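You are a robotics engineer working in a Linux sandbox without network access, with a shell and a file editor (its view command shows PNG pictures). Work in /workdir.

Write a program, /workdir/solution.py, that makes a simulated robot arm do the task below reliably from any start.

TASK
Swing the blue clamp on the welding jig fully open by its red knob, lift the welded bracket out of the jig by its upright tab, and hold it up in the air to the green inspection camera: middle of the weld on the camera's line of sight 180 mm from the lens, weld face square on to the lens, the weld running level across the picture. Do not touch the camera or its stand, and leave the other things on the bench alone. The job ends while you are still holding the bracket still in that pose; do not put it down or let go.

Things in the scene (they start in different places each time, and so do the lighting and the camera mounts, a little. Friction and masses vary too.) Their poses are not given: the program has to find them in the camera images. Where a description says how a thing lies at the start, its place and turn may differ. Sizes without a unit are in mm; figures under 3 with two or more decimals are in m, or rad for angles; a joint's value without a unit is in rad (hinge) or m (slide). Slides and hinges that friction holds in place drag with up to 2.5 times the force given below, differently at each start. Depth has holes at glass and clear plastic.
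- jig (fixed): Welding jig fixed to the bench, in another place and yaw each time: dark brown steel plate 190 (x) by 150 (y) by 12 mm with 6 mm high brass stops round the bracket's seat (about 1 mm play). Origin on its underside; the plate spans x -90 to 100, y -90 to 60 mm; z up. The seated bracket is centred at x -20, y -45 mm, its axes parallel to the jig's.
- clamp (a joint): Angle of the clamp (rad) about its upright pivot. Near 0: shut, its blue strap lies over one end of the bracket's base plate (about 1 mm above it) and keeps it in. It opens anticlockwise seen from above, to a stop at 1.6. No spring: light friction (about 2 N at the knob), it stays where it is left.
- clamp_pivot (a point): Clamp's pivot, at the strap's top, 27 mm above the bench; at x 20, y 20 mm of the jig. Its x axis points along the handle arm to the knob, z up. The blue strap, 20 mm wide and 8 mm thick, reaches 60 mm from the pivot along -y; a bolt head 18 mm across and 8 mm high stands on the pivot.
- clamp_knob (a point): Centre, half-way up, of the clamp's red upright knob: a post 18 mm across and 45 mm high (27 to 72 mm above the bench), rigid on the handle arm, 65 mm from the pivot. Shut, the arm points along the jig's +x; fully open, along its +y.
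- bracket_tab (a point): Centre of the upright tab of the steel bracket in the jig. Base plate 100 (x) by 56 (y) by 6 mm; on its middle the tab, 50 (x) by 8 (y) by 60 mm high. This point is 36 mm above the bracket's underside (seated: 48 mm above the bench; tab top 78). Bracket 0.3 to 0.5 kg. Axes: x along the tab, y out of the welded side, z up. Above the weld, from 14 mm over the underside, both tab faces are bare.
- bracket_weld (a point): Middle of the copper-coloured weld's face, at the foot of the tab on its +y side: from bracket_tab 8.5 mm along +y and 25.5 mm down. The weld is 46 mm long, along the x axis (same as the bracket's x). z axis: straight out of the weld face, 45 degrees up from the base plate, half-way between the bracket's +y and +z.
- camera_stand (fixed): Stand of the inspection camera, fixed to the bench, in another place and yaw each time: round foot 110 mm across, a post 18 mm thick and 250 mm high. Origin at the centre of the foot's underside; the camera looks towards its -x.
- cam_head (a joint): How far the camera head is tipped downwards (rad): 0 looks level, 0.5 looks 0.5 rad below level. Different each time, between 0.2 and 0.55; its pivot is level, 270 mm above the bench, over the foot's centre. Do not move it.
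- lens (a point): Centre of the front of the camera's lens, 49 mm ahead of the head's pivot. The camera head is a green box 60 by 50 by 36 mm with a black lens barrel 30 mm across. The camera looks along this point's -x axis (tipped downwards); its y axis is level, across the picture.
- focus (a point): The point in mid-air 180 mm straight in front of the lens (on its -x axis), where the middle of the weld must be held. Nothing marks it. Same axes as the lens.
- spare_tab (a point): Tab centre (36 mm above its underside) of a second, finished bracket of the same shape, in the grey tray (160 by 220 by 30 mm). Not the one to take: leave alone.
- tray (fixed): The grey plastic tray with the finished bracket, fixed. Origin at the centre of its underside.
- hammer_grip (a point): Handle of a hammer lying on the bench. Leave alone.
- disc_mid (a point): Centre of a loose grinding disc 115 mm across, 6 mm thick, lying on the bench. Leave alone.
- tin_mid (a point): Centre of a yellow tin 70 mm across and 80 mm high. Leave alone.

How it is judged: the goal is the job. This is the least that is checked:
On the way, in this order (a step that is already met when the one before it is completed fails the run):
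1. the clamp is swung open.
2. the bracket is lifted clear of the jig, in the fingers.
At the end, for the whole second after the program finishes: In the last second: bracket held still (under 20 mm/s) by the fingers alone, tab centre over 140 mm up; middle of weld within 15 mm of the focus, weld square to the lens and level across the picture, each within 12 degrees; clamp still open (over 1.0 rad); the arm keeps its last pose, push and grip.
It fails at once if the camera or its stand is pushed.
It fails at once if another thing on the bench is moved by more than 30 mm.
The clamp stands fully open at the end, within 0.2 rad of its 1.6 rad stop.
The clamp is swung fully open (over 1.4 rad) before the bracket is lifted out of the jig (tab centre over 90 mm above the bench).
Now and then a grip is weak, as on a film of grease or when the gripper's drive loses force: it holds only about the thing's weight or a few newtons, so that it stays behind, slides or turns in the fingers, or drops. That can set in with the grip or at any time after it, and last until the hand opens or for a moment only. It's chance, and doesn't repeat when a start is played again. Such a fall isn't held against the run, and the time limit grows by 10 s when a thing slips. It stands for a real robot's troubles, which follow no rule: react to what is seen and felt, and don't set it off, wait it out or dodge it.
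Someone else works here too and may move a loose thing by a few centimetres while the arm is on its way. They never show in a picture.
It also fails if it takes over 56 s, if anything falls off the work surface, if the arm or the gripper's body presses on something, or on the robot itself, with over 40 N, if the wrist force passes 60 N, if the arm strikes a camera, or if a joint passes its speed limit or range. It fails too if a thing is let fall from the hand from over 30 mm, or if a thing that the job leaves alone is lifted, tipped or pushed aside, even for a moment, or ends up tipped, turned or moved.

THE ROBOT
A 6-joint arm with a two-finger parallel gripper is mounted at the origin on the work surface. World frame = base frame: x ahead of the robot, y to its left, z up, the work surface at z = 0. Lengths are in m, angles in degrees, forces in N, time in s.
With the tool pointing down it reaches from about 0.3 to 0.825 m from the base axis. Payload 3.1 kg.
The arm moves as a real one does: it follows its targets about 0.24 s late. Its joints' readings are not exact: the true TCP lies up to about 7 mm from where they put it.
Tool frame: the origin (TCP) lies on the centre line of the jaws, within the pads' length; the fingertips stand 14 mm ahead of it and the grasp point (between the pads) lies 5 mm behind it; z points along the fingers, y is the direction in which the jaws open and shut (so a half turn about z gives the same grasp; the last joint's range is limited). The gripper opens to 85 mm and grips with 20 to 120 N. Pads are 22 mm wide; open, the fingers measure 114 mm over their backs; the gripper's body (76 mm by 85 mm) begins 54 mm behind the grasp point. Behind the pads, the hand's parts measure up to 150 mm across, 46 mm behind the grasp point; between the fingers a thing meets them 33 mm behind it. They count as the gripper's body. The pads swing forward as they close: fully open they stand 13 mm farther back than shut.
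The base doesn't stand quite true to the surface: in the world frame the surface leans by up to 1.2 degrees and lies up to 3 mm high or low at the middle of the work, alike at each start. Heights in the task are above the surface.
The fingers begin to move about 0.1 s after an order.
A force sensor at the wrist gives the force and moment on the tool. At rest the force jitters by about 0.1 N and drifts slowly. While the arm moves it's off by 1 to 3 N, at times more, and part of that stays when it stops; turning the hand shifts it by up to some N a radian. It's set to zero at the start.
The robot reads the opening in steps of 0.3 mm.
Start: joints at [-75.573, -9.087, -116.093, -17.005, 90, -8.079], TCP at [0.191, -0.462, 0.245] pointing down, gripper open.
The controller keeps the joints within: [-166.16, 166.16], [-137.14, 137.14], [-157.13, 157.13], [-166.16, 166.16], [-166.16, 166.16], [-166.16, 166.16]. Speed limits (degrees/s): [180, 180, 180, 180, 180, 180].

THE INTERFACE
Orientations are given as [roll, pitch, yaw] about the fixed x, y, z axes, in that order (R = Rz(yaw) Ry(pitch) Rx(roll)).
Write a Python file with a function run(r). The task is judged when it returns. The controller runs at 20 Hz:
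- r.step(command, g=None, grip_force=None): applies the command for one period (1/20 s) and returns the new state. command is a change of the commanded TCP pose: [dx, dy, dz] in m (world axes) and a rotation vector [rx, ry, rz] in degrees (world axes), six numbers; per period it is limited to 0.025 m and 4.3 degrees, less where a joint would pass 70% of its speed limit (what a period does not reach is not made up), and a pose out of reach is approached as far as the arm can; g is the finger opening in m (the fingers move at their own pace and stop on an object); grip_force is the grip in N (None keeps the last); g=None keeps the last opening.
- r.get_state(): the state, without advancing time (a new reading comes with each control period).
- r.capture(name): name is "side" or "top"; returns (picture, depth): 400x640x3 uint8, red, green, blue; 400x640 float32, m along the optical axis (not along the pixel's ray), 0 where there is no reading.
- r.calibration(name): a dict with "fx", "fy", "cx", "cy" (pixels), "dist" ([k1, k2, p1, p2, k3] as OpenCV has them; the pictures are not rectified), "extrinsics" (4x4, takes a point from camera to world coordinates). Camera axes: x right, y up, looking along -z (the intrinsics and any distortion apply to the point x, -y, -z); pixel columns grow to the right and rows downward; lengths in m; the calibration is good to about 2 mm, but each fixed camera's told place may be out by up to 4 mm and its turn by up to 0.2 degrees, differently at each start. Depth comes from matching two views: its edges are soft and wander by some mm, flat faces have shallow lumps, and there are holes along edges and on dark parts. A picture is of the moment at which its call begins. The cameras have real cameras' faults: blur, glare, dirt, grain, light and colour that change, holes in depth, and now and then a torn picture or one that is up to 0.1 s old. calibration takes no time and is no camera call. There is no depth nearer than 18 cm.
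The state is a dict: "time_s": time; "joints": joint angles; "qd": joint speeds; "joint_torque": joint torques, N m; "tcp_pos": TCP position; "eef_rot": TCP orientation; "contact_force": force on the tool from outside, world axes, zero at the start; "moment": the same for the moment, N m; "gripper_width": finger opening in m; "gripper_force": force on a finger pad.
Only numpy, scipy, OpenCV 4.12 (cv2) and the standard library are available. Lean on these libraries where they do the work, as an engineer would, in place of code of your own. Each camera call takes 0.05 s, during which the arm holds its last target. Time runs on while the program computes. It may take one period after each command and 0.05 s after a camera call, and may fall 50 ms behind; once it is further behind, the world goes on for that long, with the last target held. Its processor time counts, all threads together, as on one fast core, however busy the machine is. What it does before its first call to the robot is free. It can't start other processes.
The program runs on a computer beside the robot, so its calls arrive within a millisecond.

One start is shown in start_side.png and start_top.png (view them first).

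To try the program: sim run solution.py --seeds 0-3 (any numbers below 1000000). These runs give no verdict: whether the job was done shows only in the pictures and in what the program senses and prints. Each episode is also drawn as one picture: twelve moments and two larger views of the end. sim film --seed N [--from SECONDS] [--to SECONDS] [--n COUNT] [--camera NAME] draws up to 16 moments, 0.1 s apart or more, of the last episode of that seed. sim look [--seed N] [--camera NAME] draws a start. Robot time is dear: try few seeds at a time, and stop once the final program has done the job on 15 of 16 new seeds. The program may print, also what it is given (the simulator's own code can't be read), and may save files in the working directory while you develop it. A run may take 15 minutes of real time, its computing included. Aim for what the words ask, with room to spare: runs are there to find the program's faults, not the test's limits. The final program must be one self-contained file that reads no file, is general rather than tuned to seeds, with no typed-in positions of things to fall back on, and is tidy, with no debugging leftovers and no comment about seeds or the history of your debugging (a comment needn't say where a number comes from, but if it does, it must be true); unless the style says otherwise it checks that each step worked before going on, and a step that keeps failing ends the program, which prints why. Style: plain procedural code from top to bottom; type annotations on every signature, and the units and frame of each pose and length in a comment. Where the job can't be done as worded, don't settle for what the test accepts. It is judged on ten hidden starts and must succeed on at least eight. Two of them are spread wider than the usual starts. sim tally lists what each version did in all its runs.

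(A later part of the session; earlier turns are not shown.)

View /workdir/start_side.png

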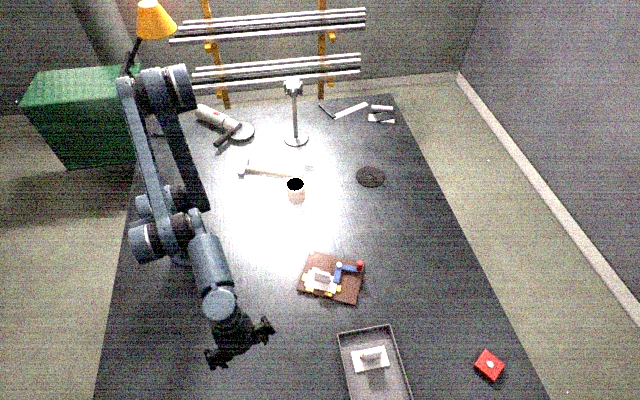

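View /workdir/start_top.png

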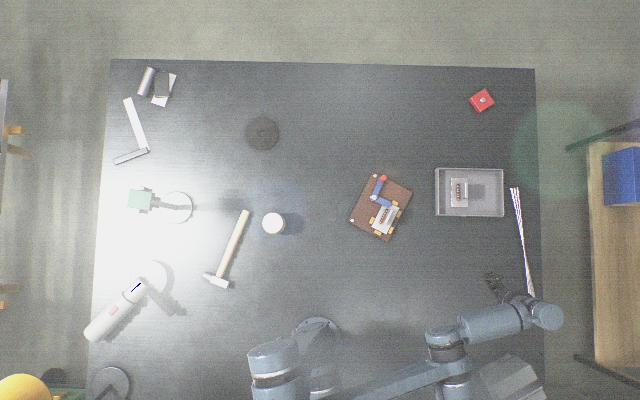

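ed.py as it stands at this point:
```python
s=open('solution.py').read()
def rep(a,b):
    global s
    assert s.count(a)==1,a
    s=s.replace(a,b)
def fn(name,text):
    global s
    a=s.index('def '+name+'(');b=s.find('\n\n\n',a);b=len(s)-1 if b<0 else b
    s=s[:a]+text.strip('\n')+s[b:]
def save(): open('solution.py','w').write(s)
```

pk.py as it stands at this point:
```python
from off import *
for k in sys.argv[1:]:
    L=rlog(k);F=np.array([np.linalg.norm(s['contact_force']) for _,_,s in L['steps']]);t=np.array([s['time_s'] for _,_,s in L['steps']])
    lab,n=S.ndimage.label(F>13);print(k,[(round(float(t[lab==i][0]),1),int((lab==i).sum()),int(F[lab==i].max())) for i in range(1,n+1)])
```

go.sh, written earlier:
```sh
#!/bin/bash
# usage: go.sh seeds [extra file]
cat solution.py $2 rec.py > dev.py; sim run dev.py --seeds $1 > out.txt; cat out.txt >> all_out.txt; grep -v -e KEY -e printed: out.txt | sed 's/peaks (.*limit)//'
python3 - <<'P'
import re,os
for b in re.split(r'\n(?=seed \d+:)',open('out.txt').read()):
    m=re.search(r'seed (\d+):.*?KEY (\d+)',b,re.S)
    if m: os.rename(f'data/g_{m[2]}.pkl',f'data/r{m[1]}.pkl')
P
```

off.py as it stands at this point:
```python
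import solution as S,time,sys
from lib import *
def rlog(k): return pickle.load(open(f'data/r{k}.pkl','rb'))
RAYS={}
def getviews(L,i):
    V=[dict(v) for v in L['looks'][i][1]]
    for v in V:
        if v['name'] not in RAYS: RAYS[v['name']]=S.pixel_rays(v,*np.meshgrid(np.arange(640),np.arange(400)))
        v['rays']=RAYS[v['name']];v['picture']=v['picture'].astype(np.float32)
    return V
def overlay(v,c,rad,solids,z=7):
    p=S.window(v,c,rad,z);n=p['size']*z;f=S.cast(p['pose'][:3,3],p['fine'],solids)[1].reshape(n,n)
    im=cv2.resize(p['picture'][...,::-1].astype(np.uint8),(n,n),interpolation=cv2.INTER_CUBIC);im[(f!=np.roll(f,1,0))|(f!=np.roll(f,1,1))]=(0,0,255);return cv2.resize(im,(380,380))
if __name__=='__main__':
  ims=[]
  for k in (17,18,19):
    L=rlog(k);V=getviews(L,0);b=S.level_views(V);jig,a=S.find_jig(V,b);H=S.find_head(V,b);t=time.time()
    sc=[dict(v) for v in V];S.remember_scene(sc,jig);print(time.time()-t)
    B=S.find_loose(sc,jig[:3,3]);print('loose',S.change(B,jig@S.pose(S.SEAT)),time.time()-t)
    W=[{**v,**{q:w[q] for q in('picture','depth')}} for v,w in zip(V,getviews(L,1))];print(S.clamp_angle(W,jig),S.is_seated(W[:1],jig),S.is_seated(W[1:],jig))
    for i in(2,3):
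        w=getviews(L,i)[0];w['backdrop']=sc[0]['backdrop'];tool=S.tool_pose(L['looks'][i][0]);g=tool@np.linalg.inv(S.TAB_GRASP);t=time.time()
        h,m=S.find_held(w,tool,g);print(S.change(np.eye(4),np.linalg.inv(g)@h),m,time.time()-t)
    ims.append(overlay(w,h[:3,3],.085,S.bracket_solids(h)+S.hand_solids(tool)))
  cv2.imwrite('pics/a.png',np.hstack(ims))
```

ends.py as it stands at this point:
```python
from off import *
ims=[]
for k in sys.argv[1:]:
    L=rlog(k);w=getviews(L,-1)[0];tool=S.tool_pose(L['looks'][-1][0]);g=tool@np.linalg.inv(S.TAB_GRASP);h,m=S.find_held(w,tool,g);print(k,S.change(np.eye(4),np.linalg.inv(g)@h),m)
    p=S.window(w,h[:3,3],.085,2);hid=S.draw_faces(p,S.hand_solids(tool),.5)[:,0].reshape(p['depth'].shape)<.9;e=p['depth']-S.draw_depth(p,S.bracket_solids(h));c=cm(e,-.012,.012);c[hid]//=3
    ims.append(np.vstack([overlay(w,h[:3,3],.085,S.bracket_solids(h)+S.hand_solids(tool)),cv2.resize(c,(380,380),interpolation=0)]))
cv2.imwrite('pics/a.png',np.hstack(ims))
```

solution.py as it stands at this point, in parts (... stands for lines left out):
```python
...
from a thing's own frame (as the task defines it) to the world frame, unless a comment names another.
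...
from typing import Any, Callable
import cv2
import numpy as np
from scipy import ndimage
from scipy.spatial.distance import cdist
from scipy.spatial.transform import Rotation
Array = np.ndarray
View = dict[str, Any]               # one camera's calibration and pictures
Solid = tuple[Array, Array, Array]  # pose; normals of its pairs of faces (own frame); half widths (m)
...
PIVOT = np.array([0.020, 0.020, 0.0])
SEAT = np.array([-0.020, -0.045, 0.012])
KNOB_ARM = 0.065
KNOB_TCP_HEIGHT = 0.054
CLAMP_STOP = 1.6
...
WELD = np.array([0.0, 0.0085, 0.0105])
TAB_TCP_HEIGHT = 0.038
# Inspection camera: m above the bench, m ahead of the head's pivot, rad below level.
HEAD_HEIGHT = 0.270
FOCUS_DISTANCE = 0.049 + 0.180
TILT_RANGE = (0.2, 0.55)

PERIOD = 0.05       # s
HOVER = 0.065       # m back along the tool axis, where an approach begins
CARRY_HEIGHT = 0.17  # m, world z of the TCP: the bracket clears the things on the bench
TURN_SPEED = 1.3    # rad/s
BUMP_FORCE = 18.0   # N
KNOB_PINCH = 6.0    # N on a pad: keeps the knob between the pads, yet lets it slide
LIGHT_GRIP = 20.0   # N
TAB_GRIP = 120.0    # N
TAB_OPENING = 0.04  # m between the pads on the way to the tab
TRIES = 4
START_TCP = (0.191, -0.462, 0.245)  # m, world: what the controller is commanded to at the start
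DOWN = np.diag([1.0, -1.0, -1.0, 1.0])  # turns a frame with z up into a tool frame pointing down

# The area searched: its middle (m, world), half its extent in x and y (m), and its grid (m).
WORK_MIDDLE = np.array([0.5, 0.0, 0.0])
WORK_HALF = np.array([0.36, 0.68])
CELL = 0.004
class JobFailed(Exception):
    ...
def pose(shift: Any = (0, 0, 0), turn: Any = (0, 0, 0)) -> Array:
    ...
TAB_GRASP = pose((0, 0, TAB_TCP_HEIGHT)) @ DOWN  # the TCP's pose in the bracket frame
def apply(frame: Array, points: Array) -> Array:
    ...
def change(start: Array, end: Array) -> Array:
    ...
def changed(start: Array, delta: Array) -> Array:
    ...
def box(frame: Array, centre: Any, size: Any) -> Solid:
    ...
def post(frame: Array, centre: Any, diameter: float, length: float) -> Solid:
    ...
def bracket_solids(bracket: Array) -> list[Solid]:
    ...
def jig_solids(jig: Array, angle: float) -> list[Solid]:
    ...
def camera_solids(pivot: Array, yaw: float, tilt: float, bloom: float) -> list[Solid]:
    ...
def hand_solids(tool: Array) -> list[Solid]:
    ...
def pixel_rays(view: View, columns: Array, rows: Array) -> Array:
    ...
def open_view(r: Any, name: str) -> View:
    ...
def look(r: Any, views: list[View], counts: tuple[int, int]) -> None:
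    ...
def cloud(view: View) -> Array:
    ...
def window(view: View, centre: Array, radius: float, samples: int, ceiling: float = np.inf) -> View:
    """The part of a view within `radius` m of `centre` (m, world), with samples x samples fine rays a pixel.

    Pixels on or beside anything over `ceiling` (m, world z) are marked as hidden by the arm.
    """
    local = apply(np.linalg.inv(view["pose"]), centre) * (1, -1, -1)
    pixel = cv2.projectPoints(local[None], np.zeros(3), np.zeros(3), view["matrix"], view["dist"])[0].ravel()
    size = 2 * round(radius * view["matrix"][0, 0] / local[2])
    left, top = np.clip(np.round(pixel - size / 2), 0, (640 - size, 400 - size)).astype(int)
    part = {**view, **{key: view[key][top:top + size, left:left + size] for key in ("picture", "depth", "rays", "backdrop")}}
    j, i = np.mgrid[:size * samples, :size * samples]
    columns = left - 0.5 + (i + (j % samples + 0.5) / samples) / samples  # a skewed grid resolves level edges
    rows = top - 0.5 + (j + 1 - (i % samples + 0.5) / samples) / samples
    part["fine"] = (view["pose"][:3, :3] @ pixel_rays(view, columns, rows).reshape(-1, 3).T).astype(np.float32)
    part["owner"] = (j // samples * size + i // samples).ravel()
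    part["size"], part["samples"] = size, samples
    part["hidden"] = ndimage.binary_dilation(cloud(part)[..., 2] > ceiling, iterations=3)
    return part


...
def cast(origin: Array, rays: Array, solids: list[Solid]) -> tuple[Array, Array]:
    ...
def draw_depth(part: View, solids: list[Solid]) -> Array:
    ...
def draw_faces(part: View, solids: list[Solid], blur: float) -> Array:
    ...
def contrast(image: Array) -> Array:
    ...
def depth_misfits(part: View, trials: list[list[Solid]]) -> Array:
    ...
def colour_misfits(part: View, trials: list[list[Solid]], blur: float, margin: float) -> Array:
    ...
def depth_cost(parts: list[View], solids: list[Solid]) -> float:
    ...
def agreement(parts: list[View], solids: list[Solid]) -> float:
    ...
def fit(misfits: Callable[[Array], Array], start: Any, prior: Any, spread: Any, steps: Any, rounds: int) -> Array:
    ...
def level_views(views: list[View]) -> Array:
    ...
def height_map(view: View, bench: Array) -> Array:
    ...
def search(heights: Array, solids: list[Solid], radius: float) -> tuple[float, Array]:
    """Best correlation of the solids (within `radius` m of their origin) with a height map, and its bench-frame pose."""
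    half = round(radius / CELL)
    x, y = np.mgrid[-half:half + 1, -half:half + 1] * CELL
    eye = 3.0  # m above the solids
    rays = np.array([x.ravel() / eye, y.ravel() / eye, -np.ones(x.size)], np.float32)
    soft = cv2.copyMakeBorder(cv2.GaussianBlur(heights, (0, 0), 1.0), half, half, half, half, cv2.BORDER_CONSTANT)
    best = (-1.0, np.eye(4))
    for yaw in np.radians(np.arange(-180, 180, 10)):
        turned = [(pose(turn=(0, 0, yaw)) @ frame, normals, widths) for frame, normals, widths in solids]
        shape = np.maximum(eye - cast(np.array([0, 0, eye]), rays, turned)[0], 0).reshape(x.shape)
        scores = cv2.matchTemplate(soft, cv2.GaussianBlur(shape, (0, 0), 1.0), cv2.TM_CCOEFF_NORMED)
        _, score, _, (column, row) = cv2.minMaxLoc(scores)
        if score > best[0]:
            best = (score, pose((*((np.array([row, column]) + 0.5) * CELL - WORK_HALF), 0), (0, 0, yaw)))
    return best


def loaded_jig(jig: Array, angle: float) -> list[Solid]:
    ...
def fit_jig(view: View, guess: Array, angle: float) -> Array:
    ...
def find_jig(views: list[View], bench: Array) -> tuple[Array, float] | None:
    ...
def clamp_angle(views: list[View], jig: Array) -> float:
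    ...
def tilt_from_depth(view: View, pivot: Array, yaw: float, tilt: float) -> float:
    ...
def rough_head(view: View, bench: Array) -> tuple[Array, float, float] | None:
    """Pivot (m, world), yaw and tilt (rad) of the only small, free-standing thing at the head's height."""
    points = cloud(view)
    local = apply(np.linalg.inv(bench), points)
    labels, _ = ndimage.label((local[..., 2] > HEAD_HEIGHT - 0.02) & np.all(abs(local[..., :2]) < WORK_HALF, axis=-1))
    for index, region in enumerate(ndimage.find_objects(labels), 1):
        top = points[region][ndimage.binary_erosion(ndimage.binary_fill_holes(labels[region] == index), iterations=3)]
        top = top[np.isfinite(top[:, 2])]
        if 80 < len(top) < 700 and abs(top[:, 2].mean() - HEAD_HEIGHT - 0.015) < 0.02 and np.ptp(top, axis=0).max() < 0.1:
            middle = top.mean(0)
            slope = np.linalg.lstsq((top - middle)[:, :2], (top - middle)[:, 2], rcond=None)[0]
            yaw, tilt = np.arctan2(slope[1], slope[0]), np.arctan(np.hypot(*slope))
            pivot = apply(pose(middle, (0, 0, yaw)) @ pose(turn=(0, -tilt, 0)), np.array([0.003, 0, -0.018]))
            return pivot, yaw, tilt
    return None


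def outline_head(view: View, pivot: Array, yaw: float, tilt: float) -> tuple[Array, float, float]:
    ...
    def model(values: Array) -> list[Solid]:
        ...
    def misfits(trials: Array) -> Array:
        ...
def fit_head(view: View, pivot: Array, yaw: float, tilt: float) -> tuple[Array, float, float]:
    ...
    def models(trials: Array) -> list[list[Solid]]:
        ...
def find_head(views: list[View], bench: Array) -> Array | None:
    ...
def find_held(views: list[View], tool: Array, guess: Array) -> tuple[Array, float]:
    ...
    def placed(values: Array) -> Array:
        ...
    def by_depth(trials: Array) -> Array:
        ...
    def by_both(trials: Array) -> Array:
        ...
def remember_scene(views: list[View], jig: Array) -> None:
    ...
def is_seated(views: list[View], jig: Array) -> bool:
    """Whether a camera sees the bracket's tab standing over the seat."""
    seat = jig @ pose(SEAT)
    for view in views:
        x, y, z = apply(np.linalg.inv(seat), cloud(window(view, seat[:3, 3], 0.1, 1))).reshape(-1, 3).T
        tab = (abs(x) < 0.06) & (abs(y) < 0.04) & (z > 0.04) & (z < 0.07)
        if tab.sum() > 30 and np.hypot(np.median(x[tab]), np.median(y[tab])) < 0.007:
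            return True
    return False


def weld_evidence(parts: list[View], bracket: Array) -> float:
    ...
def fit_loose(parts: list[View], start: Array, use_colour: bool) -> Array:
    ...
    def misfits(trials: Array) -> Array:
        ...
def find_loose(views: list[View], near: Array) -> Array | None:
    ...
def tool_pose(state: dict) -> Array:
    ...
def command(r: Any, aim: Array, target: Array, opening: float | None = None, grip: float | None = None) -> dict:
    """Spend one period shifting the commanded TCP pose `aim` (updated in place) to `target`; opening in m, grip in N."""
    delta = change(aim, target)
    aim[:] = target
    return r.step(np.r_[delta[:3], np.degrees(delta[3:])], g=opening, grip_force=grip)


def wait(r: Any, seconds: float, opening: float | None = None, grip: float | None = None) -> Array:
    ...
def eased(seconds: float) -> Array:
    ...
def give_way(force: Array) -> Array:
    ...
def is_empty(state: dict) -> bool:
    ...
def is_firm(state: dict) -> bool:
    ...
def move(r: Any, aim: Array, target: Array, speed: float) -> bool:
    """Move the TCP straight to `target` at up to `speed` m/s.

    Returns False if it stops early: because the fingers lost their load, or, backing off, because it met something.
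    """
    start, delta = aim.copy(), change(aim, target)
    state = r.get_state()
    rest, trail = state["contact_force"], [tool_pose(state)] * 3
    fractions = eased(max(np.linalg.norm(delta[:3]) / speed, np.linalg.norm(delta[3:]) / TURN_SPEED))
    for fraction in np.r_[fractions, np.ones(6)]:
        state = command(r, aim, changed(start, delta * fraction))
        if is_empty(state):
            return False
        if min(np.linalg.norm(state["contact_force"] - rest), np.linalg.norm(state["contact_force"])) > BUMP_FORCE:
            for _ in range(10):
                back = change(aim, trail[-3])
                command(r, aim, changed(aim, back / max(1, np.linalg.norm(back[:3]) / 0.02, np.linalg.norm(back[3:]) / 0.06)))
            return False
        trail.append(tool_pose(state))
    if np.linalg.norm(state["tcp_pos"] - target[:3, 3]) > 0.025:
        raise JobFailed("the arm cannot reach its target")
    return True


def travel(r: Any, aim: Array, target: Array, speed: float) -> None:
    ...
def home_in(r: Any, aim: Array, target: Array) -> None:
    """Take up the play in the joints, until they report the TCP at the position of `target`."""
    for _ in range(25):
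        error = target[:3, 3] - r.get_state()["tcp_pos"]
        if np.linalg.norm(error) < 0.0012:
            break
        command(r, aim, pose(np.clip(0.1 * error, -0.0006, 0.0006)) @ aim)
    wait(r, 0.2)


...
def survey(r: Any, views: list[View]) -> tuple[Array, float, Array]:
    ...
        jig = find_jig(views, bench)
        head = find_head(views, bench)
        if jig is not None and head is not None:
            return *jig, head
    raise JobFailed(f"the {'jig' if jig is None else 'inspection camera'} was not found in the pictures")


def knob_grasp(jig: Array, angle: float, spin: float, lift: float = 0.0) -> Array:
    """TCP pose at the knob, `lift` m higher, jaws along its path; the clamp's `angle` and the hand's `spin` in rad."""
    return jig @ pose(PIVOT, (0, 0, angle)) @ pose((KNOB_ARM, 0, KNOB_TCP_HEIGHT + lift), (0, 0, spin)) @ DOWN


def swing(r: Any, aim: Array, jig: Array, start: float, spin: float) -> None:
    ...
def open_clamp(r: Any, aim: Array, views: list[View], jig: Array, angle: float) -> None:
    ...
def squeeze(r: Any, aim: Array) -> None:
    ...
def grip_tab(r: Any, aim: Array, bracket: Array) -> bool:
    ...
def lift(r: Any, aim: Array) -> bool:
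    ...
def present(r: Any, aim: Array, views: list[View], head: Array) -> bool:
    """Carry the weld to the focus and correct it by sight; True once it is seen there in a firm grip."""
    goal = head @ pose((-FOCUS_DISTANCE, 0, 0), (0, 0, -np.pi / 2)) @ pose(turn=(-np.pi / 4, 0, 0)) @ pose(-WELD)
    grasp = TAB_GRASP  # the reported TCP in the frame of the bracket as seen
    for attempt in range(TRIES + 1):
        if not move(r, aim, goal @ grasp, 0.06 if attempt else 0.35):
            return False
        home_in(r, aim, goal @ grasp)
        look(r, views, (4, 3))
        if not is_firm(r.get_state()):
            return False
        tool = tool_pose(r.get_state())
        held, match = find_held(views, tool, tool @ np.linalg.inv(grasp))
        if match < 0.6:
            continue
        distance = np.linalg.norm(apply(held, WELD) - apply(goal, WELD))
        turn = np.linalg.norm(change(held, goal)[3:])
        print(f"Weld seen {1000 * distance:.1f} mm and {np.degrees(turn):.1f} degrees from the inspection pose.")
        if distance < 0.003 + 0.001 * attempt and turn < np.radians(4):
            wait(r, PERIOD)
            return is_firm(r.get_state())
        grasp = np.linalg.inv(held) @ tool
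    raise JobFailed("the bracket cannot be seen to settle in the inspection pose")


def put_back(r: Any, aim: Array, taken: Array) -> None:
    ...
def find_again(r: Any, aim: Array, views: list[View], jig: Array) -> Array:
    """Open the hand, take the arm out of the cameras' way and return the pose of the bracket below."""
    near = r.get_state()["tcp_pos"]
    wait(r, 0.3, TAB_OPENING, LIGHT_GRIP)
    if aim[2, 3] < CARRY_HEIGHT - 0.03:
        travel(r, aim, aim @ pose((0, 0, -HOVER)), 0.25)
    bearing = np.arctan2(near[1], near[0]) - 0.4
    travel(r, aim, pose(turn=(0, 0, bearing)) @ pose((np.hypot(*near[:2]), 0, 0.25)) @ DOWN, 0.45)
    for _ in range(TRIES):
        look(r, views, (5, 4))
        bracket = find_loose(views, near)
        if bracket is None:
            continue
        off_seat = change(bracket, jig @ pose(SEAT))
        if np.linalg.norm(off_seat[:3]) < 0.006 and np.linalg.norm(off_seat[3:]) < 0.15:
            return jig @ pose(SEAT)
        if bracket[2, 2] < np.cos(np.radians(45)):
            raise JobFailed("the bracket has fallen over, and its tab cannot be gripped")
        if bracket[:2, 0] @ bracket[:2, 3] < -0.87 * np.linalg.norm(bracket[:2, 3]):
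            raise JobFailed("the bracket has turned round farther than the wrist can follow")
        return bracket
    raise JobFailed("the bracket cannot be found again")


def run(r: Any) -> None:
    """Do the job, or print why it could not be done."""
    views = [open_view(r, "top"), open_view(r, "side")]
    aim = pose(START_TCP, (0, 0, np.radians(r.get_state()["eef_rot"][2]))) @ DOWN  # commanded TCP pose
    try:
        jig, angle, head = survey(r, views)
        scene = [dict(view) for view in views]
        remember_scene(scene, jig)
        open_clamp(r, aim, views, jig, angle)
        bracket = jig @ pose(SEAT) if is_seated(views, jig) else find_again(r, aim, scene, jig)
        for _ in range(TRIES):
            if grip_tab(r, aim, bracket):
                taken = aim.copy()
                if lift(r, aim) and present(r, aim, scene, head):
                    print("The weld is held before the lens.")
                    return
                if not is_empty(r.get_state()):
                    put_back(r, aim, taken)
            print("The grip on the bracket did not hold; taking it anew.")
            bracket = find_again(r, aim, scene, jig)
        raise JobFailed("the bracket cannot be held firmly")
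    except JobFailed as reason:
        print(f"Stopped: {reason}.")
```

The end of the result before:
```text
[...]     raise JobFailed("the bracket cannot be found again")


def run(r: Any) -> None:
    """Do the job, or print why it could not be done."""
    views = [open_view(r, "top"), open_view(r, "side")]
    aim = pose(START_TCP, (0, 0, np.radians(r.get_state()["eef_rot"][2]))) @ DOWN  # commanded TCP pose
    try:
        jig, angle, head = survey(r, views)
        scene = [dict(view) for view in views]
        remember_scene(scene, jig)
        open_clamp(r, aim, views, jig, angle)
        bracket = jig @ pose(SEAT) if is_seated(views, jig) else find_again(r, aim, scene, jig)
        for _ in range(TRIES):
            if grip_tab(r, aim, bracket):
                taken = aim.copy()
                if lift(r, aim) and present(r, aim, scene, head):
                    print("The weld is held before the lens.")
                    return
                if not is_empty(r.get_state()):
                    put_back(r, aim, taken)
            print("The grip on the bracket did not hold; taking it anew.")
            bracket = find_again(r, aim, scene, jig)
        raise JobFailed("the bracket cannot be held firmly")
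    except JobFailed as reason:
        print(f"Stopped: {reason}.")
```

```bash
cd /workdir; python3 - <<'E'
from ed import *
import ed
rep("eased(max(np.linalg.norm(delta[:3]) / speed,","eased(np.hypot(np.linalg.norm(delta[:3]) / speed,")
rep("spin: float, lift: float = 0.0","spin: float, rise: float = 0.0");rep("`lift` m higher","`rise` m higher");rep("KNOB_TCP_HEIGHT + lift","KNOB_TCP_HEIGHT + rise")
rep("""    part = {**view, **{key: view[key][top:top + size, left:left + size] for key in ("picture", "depth", "rays", "backdrop")}}
""","""    part = dict(view)
    for key in ("picture", "depth", "rays", "backdrop"):
        part[key] = view[key][top:top + size, left:left + size]
""")
rep("Best correlation of the solids (within `radius` m of their origin) with a height map, and its bench-frame pose.","Best correlation of solids (within `radius` m of their origin) with a height map, and its bench-frame pose.")
rep("""        if 80 < len(top) < 700 and abs(top[:, 2].mean() - HEAD_HEIGHT - 0.015) < 0.02 and np.ptp(top, axis=0).max() < 0.1:
""","""        head_sized = 80 < len(top) < 700 and np.ptp(top, axis=0).max() < 0.1  # pixels; m
        if head_sized and abs(top[:, 2].mean() - HEAD_HEIGHT - 0.015) < 0.02:
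""")
rep("Spend one period shifting the commanded TCP pose `aim` (updated in place) to `target`; opening in m, grip in N.","In one period, shift the commanded TCP pose `aim` (updated in place) to `target`; opening in m, grip in N.")
rep("""                command(r, aim, changed(aim, back / max(1, np.linalg.norm(back[:3]) / 0.02, np.linalg.norm(back[3:]) / 0.06)))
""","""                periods = max(1, np.linalg.norm(back[:3]) / 0.02, np.linalg.norm(back[3:]) / 0.06)  # m, rad a period
                command(r, aim, changed(aim, back / periods))
""")
a=ed.s.index("PERIOD = 0.05");b=ed.s.index("TRIES = 4")
ed.s=ed.s[:a]+'''PERIOD = 0.05        # s
HOVER = 0.065        # m back along the tool axis, where an approach begins
CARRY_HEIGHT = 0.17  # m, world z of the TCP: the bracket clears the things on the bench
TAB_OPENING = 0.04   # m between the pads on the way to the tab
TURN_SPEED = 1.3     # rad/s
BUMP_FORCE = 18.0    # N at the wrist that ends a move
KNOB_PINCH = 6.0     # N on a pad: keeps the knob between the pads, yet lets it slide
LIGHT_GRIP = 20.0    # N
TAB_GRIP = 120.0     # N
'''+ed.s[b:]
rep("scene = [dict(view) for view in views]\n","scene = [dict(view) for view in views]  # the same cameras, with the bench's other things as backdrop\n")
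rep('''    """Whether a camera sees the bracket's tab standing over the seat."""''','''    """Whether a camera sees the bracket's tab standing over the seat (limits in m, frame of the seated bracket)."""''')
rep("off_seat = change(bracket, jig @ pose(SEAT))","off_seat = change(bracket, jig @ pose(SEAT))  # m and rad, world axes")
rep('''near = r.get_state()["tcp_pos"]''','''near = r.get_state()["tcp_pos"]  # m, world''')
rep("near[0]) - 0.4","near[0]) - 0.4  # rad about the base")
rep('''error = target[:3, 3] - r.get_state()["tcp_pos"]''','''error = target[:3, 3] - r.get_state()["tcp_pos"]  # m, world''')
rep("    goal = head @","    # The bracket's pose with the weld at the focus, its face towards the lens and its length along the head's y.\n    goal = head @")
save()
E
cat > inj2.py <<'E'

_run0=run
def run(r):
    rng=np.random.default_rng(int(abs(r.calibration('top')['extrinsics'][0][3])*1e9));when=rng.uniform(.5,4.5);st={'t0':None,'over':False}
    def f(q):
        if st['t0'] is None and q['gripper_force']>100: st['t0']=q['time_s']
        if st['t0'] and q['time_s']>st['t0']+when and not st['over']:
            if q['gripper_width']>.02: st['over']=True;print('  released',q['time_s'],q['tcp_pos'],'weak from',st['t0']+when)
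            return {**q,'gripper_force':25.}
        return q
    class R:
        def step(s,c,g=None,grip_force=None): return f(r.step(c,g=g,grip_force=grip_force))
        def get_state(s): return f(r.get_state())
        calibration=staticmethod(r.calibration);capture=staticmethod(r.capture)
    _run0(R())
E
awk 'length>120{print FNR}' solution.py; python3 -c "import solution" && ./go.sh 38 "dbg.py inj2.py" | grep -v drawn; python3 pk.py 38
```

```text
seed 38: ran (46.75 s, 2.7 s of it while the program computed)
  : {'wrist_N': 21.56, 'joint_speed': 0.5}
    Clamp seen at 1.60 rad.
    The grip on the bracket did not hold; taking it anew.
      released 30.225 [ 0.411 -0.208  0.052] weak from 21.088319551400573
      loose [ 0.411 -0.207  0.052] (array([ 0.411, -0.208,  0.014]), array([-0.058,  0.244, 23.845]))
      inhand [ 2.   1.6  1.8 16.9] 0.98
    Weld seen 3.7 mm and 1.0 degrees from the inspection pose.
      inhand [ 2.4  1.6  1.7 29.8] 0.94
    Weld seen 0.8 mm and 0.7 degrees from the inspection pose.
    The weld is held before the lens.
1 run
38 [(12.2, 3, 24)]
```

```bash
cd /workdir; md5sum solution.py; sim run solution.py --seeds 1000-1007 | tee final1.txt | grep -v printed: | sed 's/peaks (.*limit)//'
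```

```text
45308670f3b737b008103c9a0e7f268e  solution.py
seed 1000: ran (25.28 s, 1.68 s of it while the program computed)
  : {'wrist_N': 19.79, 'joint_speed': 0.34}
    Clamp seen at 1.60 rad.
    Weld seen 1.3 mm and 1.8 degrees from the inspection pose.
    The weld is held before the lens.
seed 1001: ran (25.87 s, 1.82 s of it while the program computed)
  : {'wrist_N': 14.21, 'joint_speed': 0.33}
    Clamp seen at 1.57 rad.
    Weld seen 4.0 mm and 0.8 degrees from the inspection pose.
    Weld seen 1.3 mm and 0.4 degrees from the inspection pose.
    The weld is held before the lens.
seed 1002: ran (26.56 s, 1.66 s of it while the program computed)
  : {'wrist_N': 19.22, 'joint_speed': 0.33}
    Clamp seen at 1.60 rad.
    Weld seen 8.1 mm and 2.3 degrees from the inspection pose.
    Weld seen 1.8 mm and 0.9 degrees from the inspection pose.
    The weld is held before the lens.
seed 1003: ran (24.73 s, 1.58 s of it while the program computed)
  : {'wrist_N': 19.43, 'joint_speed': 0.5}
    Clamp seen at 1.60 rad.
    Weld seen 2.1 mm and 0.8 degrees from the inspection pose.
    The weld is held before the lens.
seed 1004: ran (26.46 s, 1.81 s of it while the program computed)
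  : {'wrist_N': 21.04, 'joint_speed': 0.34}
    Clamp seen at 1.60 rad.
    Weld seen 8.8 mm and 1.2 degrees from the inspection pose.
    Weld seen 1.2 mm and 1.1 degrees from the inspection pose.
    The weld is held before the lens.
seed 1005: ran (24.58 s, 1.73 s of it while the program computed)
  : {'wrist_N': 20.34, 'joint_speed': 0.32}
    Clamp seen at 1.60 rad.
    Weld seen 2.1 mm and 0.3 degrees from the inspection pose.
    The weld is held before the lens.
seed 1006: ran (26.94 s, 1.49 s of it while the program computed)
  : {'wrist_N': 22.31, 'joint_speed': 0.37}
    Clamp seen at 1.62 rad.
    The grip feels wrong: 12 N at 8 mm.
    Weld seen 4.6 mm and 0.1 degrees from the inspection pose.
    Weld seen 1.7 mm and 0.9 degrees from the inspection pose.
    The weld is held before the lens.
seed 1007: ran (25.98 s, 1.53 s of it while the program computed)
  : {'wrist_N': 16.05, 'joint_speed': 0.32}
    Clamp seen at 1.57 rad.
    Weld seen 3.6 mm and 1.6 degrees from the inspection pose.
    Weld seen 1.8 mm and 0.5 degrees from the inspection pose.
    The weld is held before the lens.
seed 1000 drawn, picture: /workdir/pics/film_58_1000.png
seed 1001 drawn, picture: /workdir/pics/film_58_1001.png
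seed 1002 drawn, picture: /workdir/pics/film_58_1002.png
seed 1003 drawn, picture: /workdir/pics/film_58_1003.png
seed 1004 drawn, picture: /workdir/pics/film_58_1004.png
seed 1005 drawn, picture: /workdir/pics/film_58_1005.png
seed 1006 drawn, picture: /workdir/pics/film_58_1006.png
seed 1007 drawn, picture: /workdir/pics/film_58_1007.png
8 run
```

```bash
cd /workdir; sim run solution.py --seeds 1008-1015 | tee final2.txt | grep -v -e printed: -e drawn | sed 's/peaks (.*limit)//'; python3 - <<'E'
import cv2,re,numpy as np
fs=re.findall(r'picture: (\S+)',open('final1.txt').read()+open('final2.txt').read())
ims=[cv2.imread(f)[740:1060,40:520] for f in fs];print(len(ims))
ims+=[ims[0]*0]*(16-len(ims))
cv2.imwrite('pics/a.png',np.vstack([np.hstack(ims[i:i+4]) for i in range(0,16,4)]))
E
sim tally | tail -8
```

View /workdir/pics/a.png

```text
seed 1008: ran (26.25 s, 1.5 s of it while the program computed)
  : {'wrist_N': 17.9, 'joint_speed': 0.33}
    Clamp seen at 1.60 rad.
    Weld seen 3.3 mm and 0.8 degrees from the inspection pose.
    Weld seen 0.7 mm and 0.6 degrees from the inspection pose.
    The weld is held before the lens.
seed 1009: ran (26.42 s, 1.88 s of it while the program computed)
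  : {'wrist_N': 21.59, 'joint_speed': 0.37}
    Clamp seen at 1.57 rad.
    Weld seen 4.3 mm and 0.8 degrees from the inspection pose.
    Weld seen 1.5 mm and 1.1 degrees from the inspection pose.
    The weld is held before the lens.
seed 1010: ran (25.77 s, 1.82 s of it while the program computed)
  : {'wrist_N': 19.92, 'joint_speed': 0.32}
    Clamp seen at 1.62 rad.
    Weld seen 4.5 mm and 1.6 degrees from the inspection pose.
    Weld seen 1.3 mm and 0.1 degrees from the inspection pose.
    The weld is held before the lens.
seed 1011: ran (26.71 s, 1.61 s of it while the program computed)
  : {'wrist_N': 17.26, 'joint_speed': 0.36}
    Clamp seen at 1.62 rad.
    Weld seen 3.0 mm and 0.2 degrees from the inspection pose.
    Weld seen 1.5 mm and 1.4 degrees from the inspection pose.
    The weld is held before the lens.
seed 1012: ran (25.66 s, 1.51 s of it while the program computed)
  : {'wrist_N': 18.39, 'joint_speed': 0.35}
    Clamp seen at 1.57 rad.
    Weld seen 1.6 mm and 1.7 degrees from the inspection pose.
    The weld is held before the lens.
seed 1013: ran (24.92 s, 1.48 s of it while the program computed)
  : {'wrist_N': 18.35, 'joint_speed': 0.31}
    Clamp seen at 1.60 rad.
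    Weld seen 3.1 mm and 2.0 degrees from the inspection pose.
    Weld seen 1.1 mm and 1.3 degrees from the inspection pose.
    The weld is held before the lens.
seed 1014: ran (26.67 s, 1.72 s of it while the program computed)
  : {'wrist_N': 14.37, 'joint_speed': 0.48}
    Clamp seen at 1.65 rad.
    Weld seen 3.5 mm and 1.5 degrees from the inspection pose.
    Weld seen 1.1 mm and 0.5 degrees from the inspection pose.
    The weld is held before the lens.
seed 1015: ran (25.95 s, 1.65 s of it while the program computed)
  : {'wrist_N': 19.58, 'joint_speed': 0.34}
    Clamp seen at 1.60 rad.
    Weld seen 4.1 mm and 1.1 degrees from the inspection pose.
    Weld seen 2.1 mm and 0.5 degrees from the inspection pose.
    The weld is held before the lens.
8 run
16
version 4, dev.py: 6 runs, on seeds 14-19; peak wrist force 40 N, highest fall 0 mm, largest shift of a thing to be left alone 0 mm
version 5, dev.py: 6 runs, on seeds 14-16,20-22; peak wrist force 0 N, highest fall 0 mm, largest shift of a thing to be left alone 0 mm
version 6, dev.py: 11 runs, on seeds 14-16,20-27; peak wrist force 35 N, highest fall 0 mm, largest shift of a thing to be left alone 0 mm
version 7, dev.py: 4 runs, on seeds 28-31; peak wrist force 21 N, highest fall 0 mm, largest shift of a thing to be left alone 0 mm
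version 8, dev.py: 5 runs, on seeds 32-36; peak wrist force 27 N, highest fall 124 mm, largest shift of a thing to be left alone 25 mm
version 9, dev.py: 2 runs, on seeds 37-38; peak wrist force 21 N, highest fall 0 mm, largest shift of a thing to be left alone 0 mm
version 10, dev.py: 1 runs, on seeds 38; peak wrist force 22 N, highest fall 0 mm, largest shift of a thing to be left alone 0 mm
version 11, solution.py as it stands: 16 runs, on seeds 1000-1015; peak wrist force 22 N, highest fall 0 mm, largest shift of a thing to be left alone 0 mm
```

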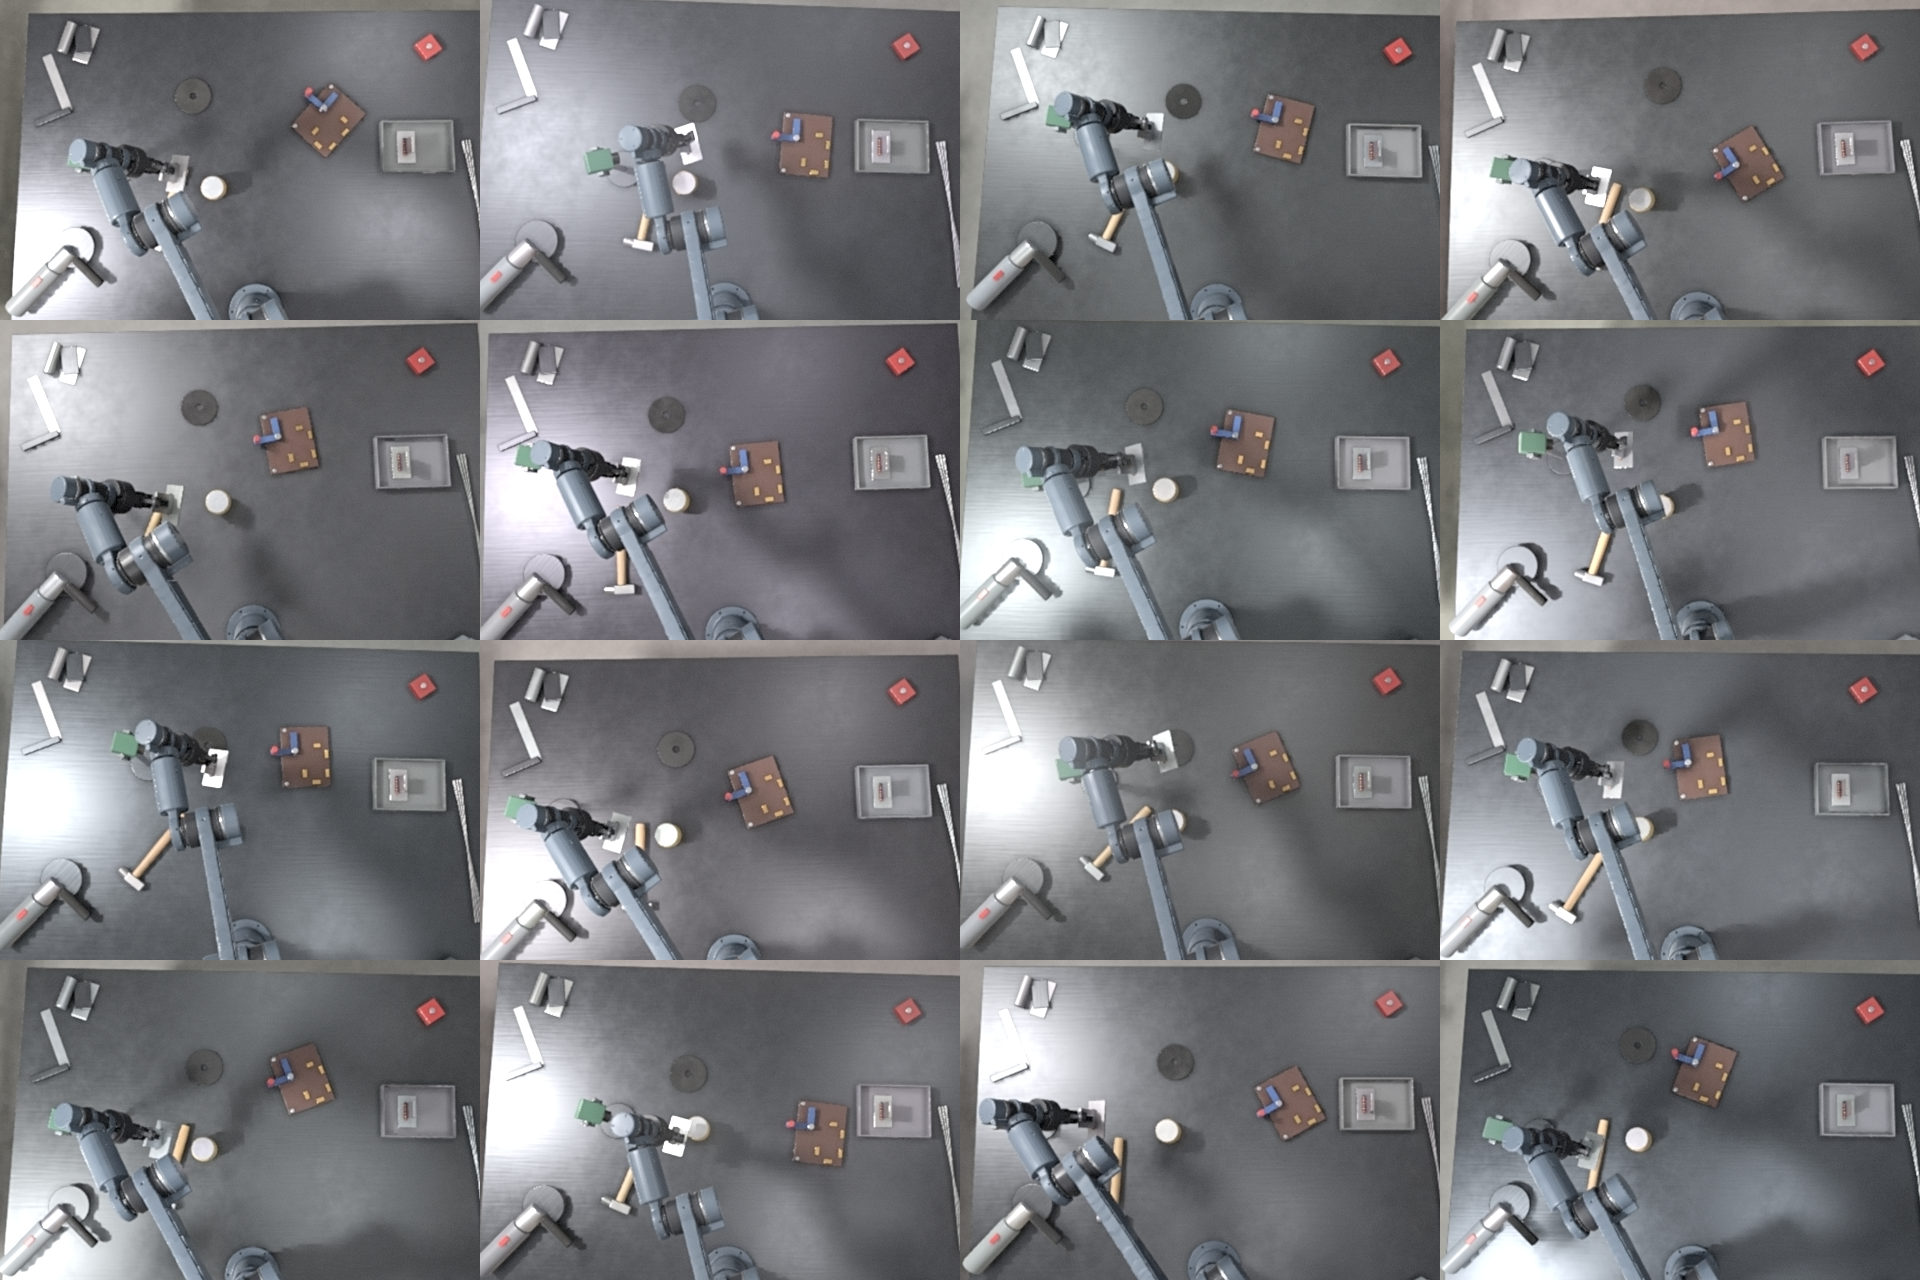

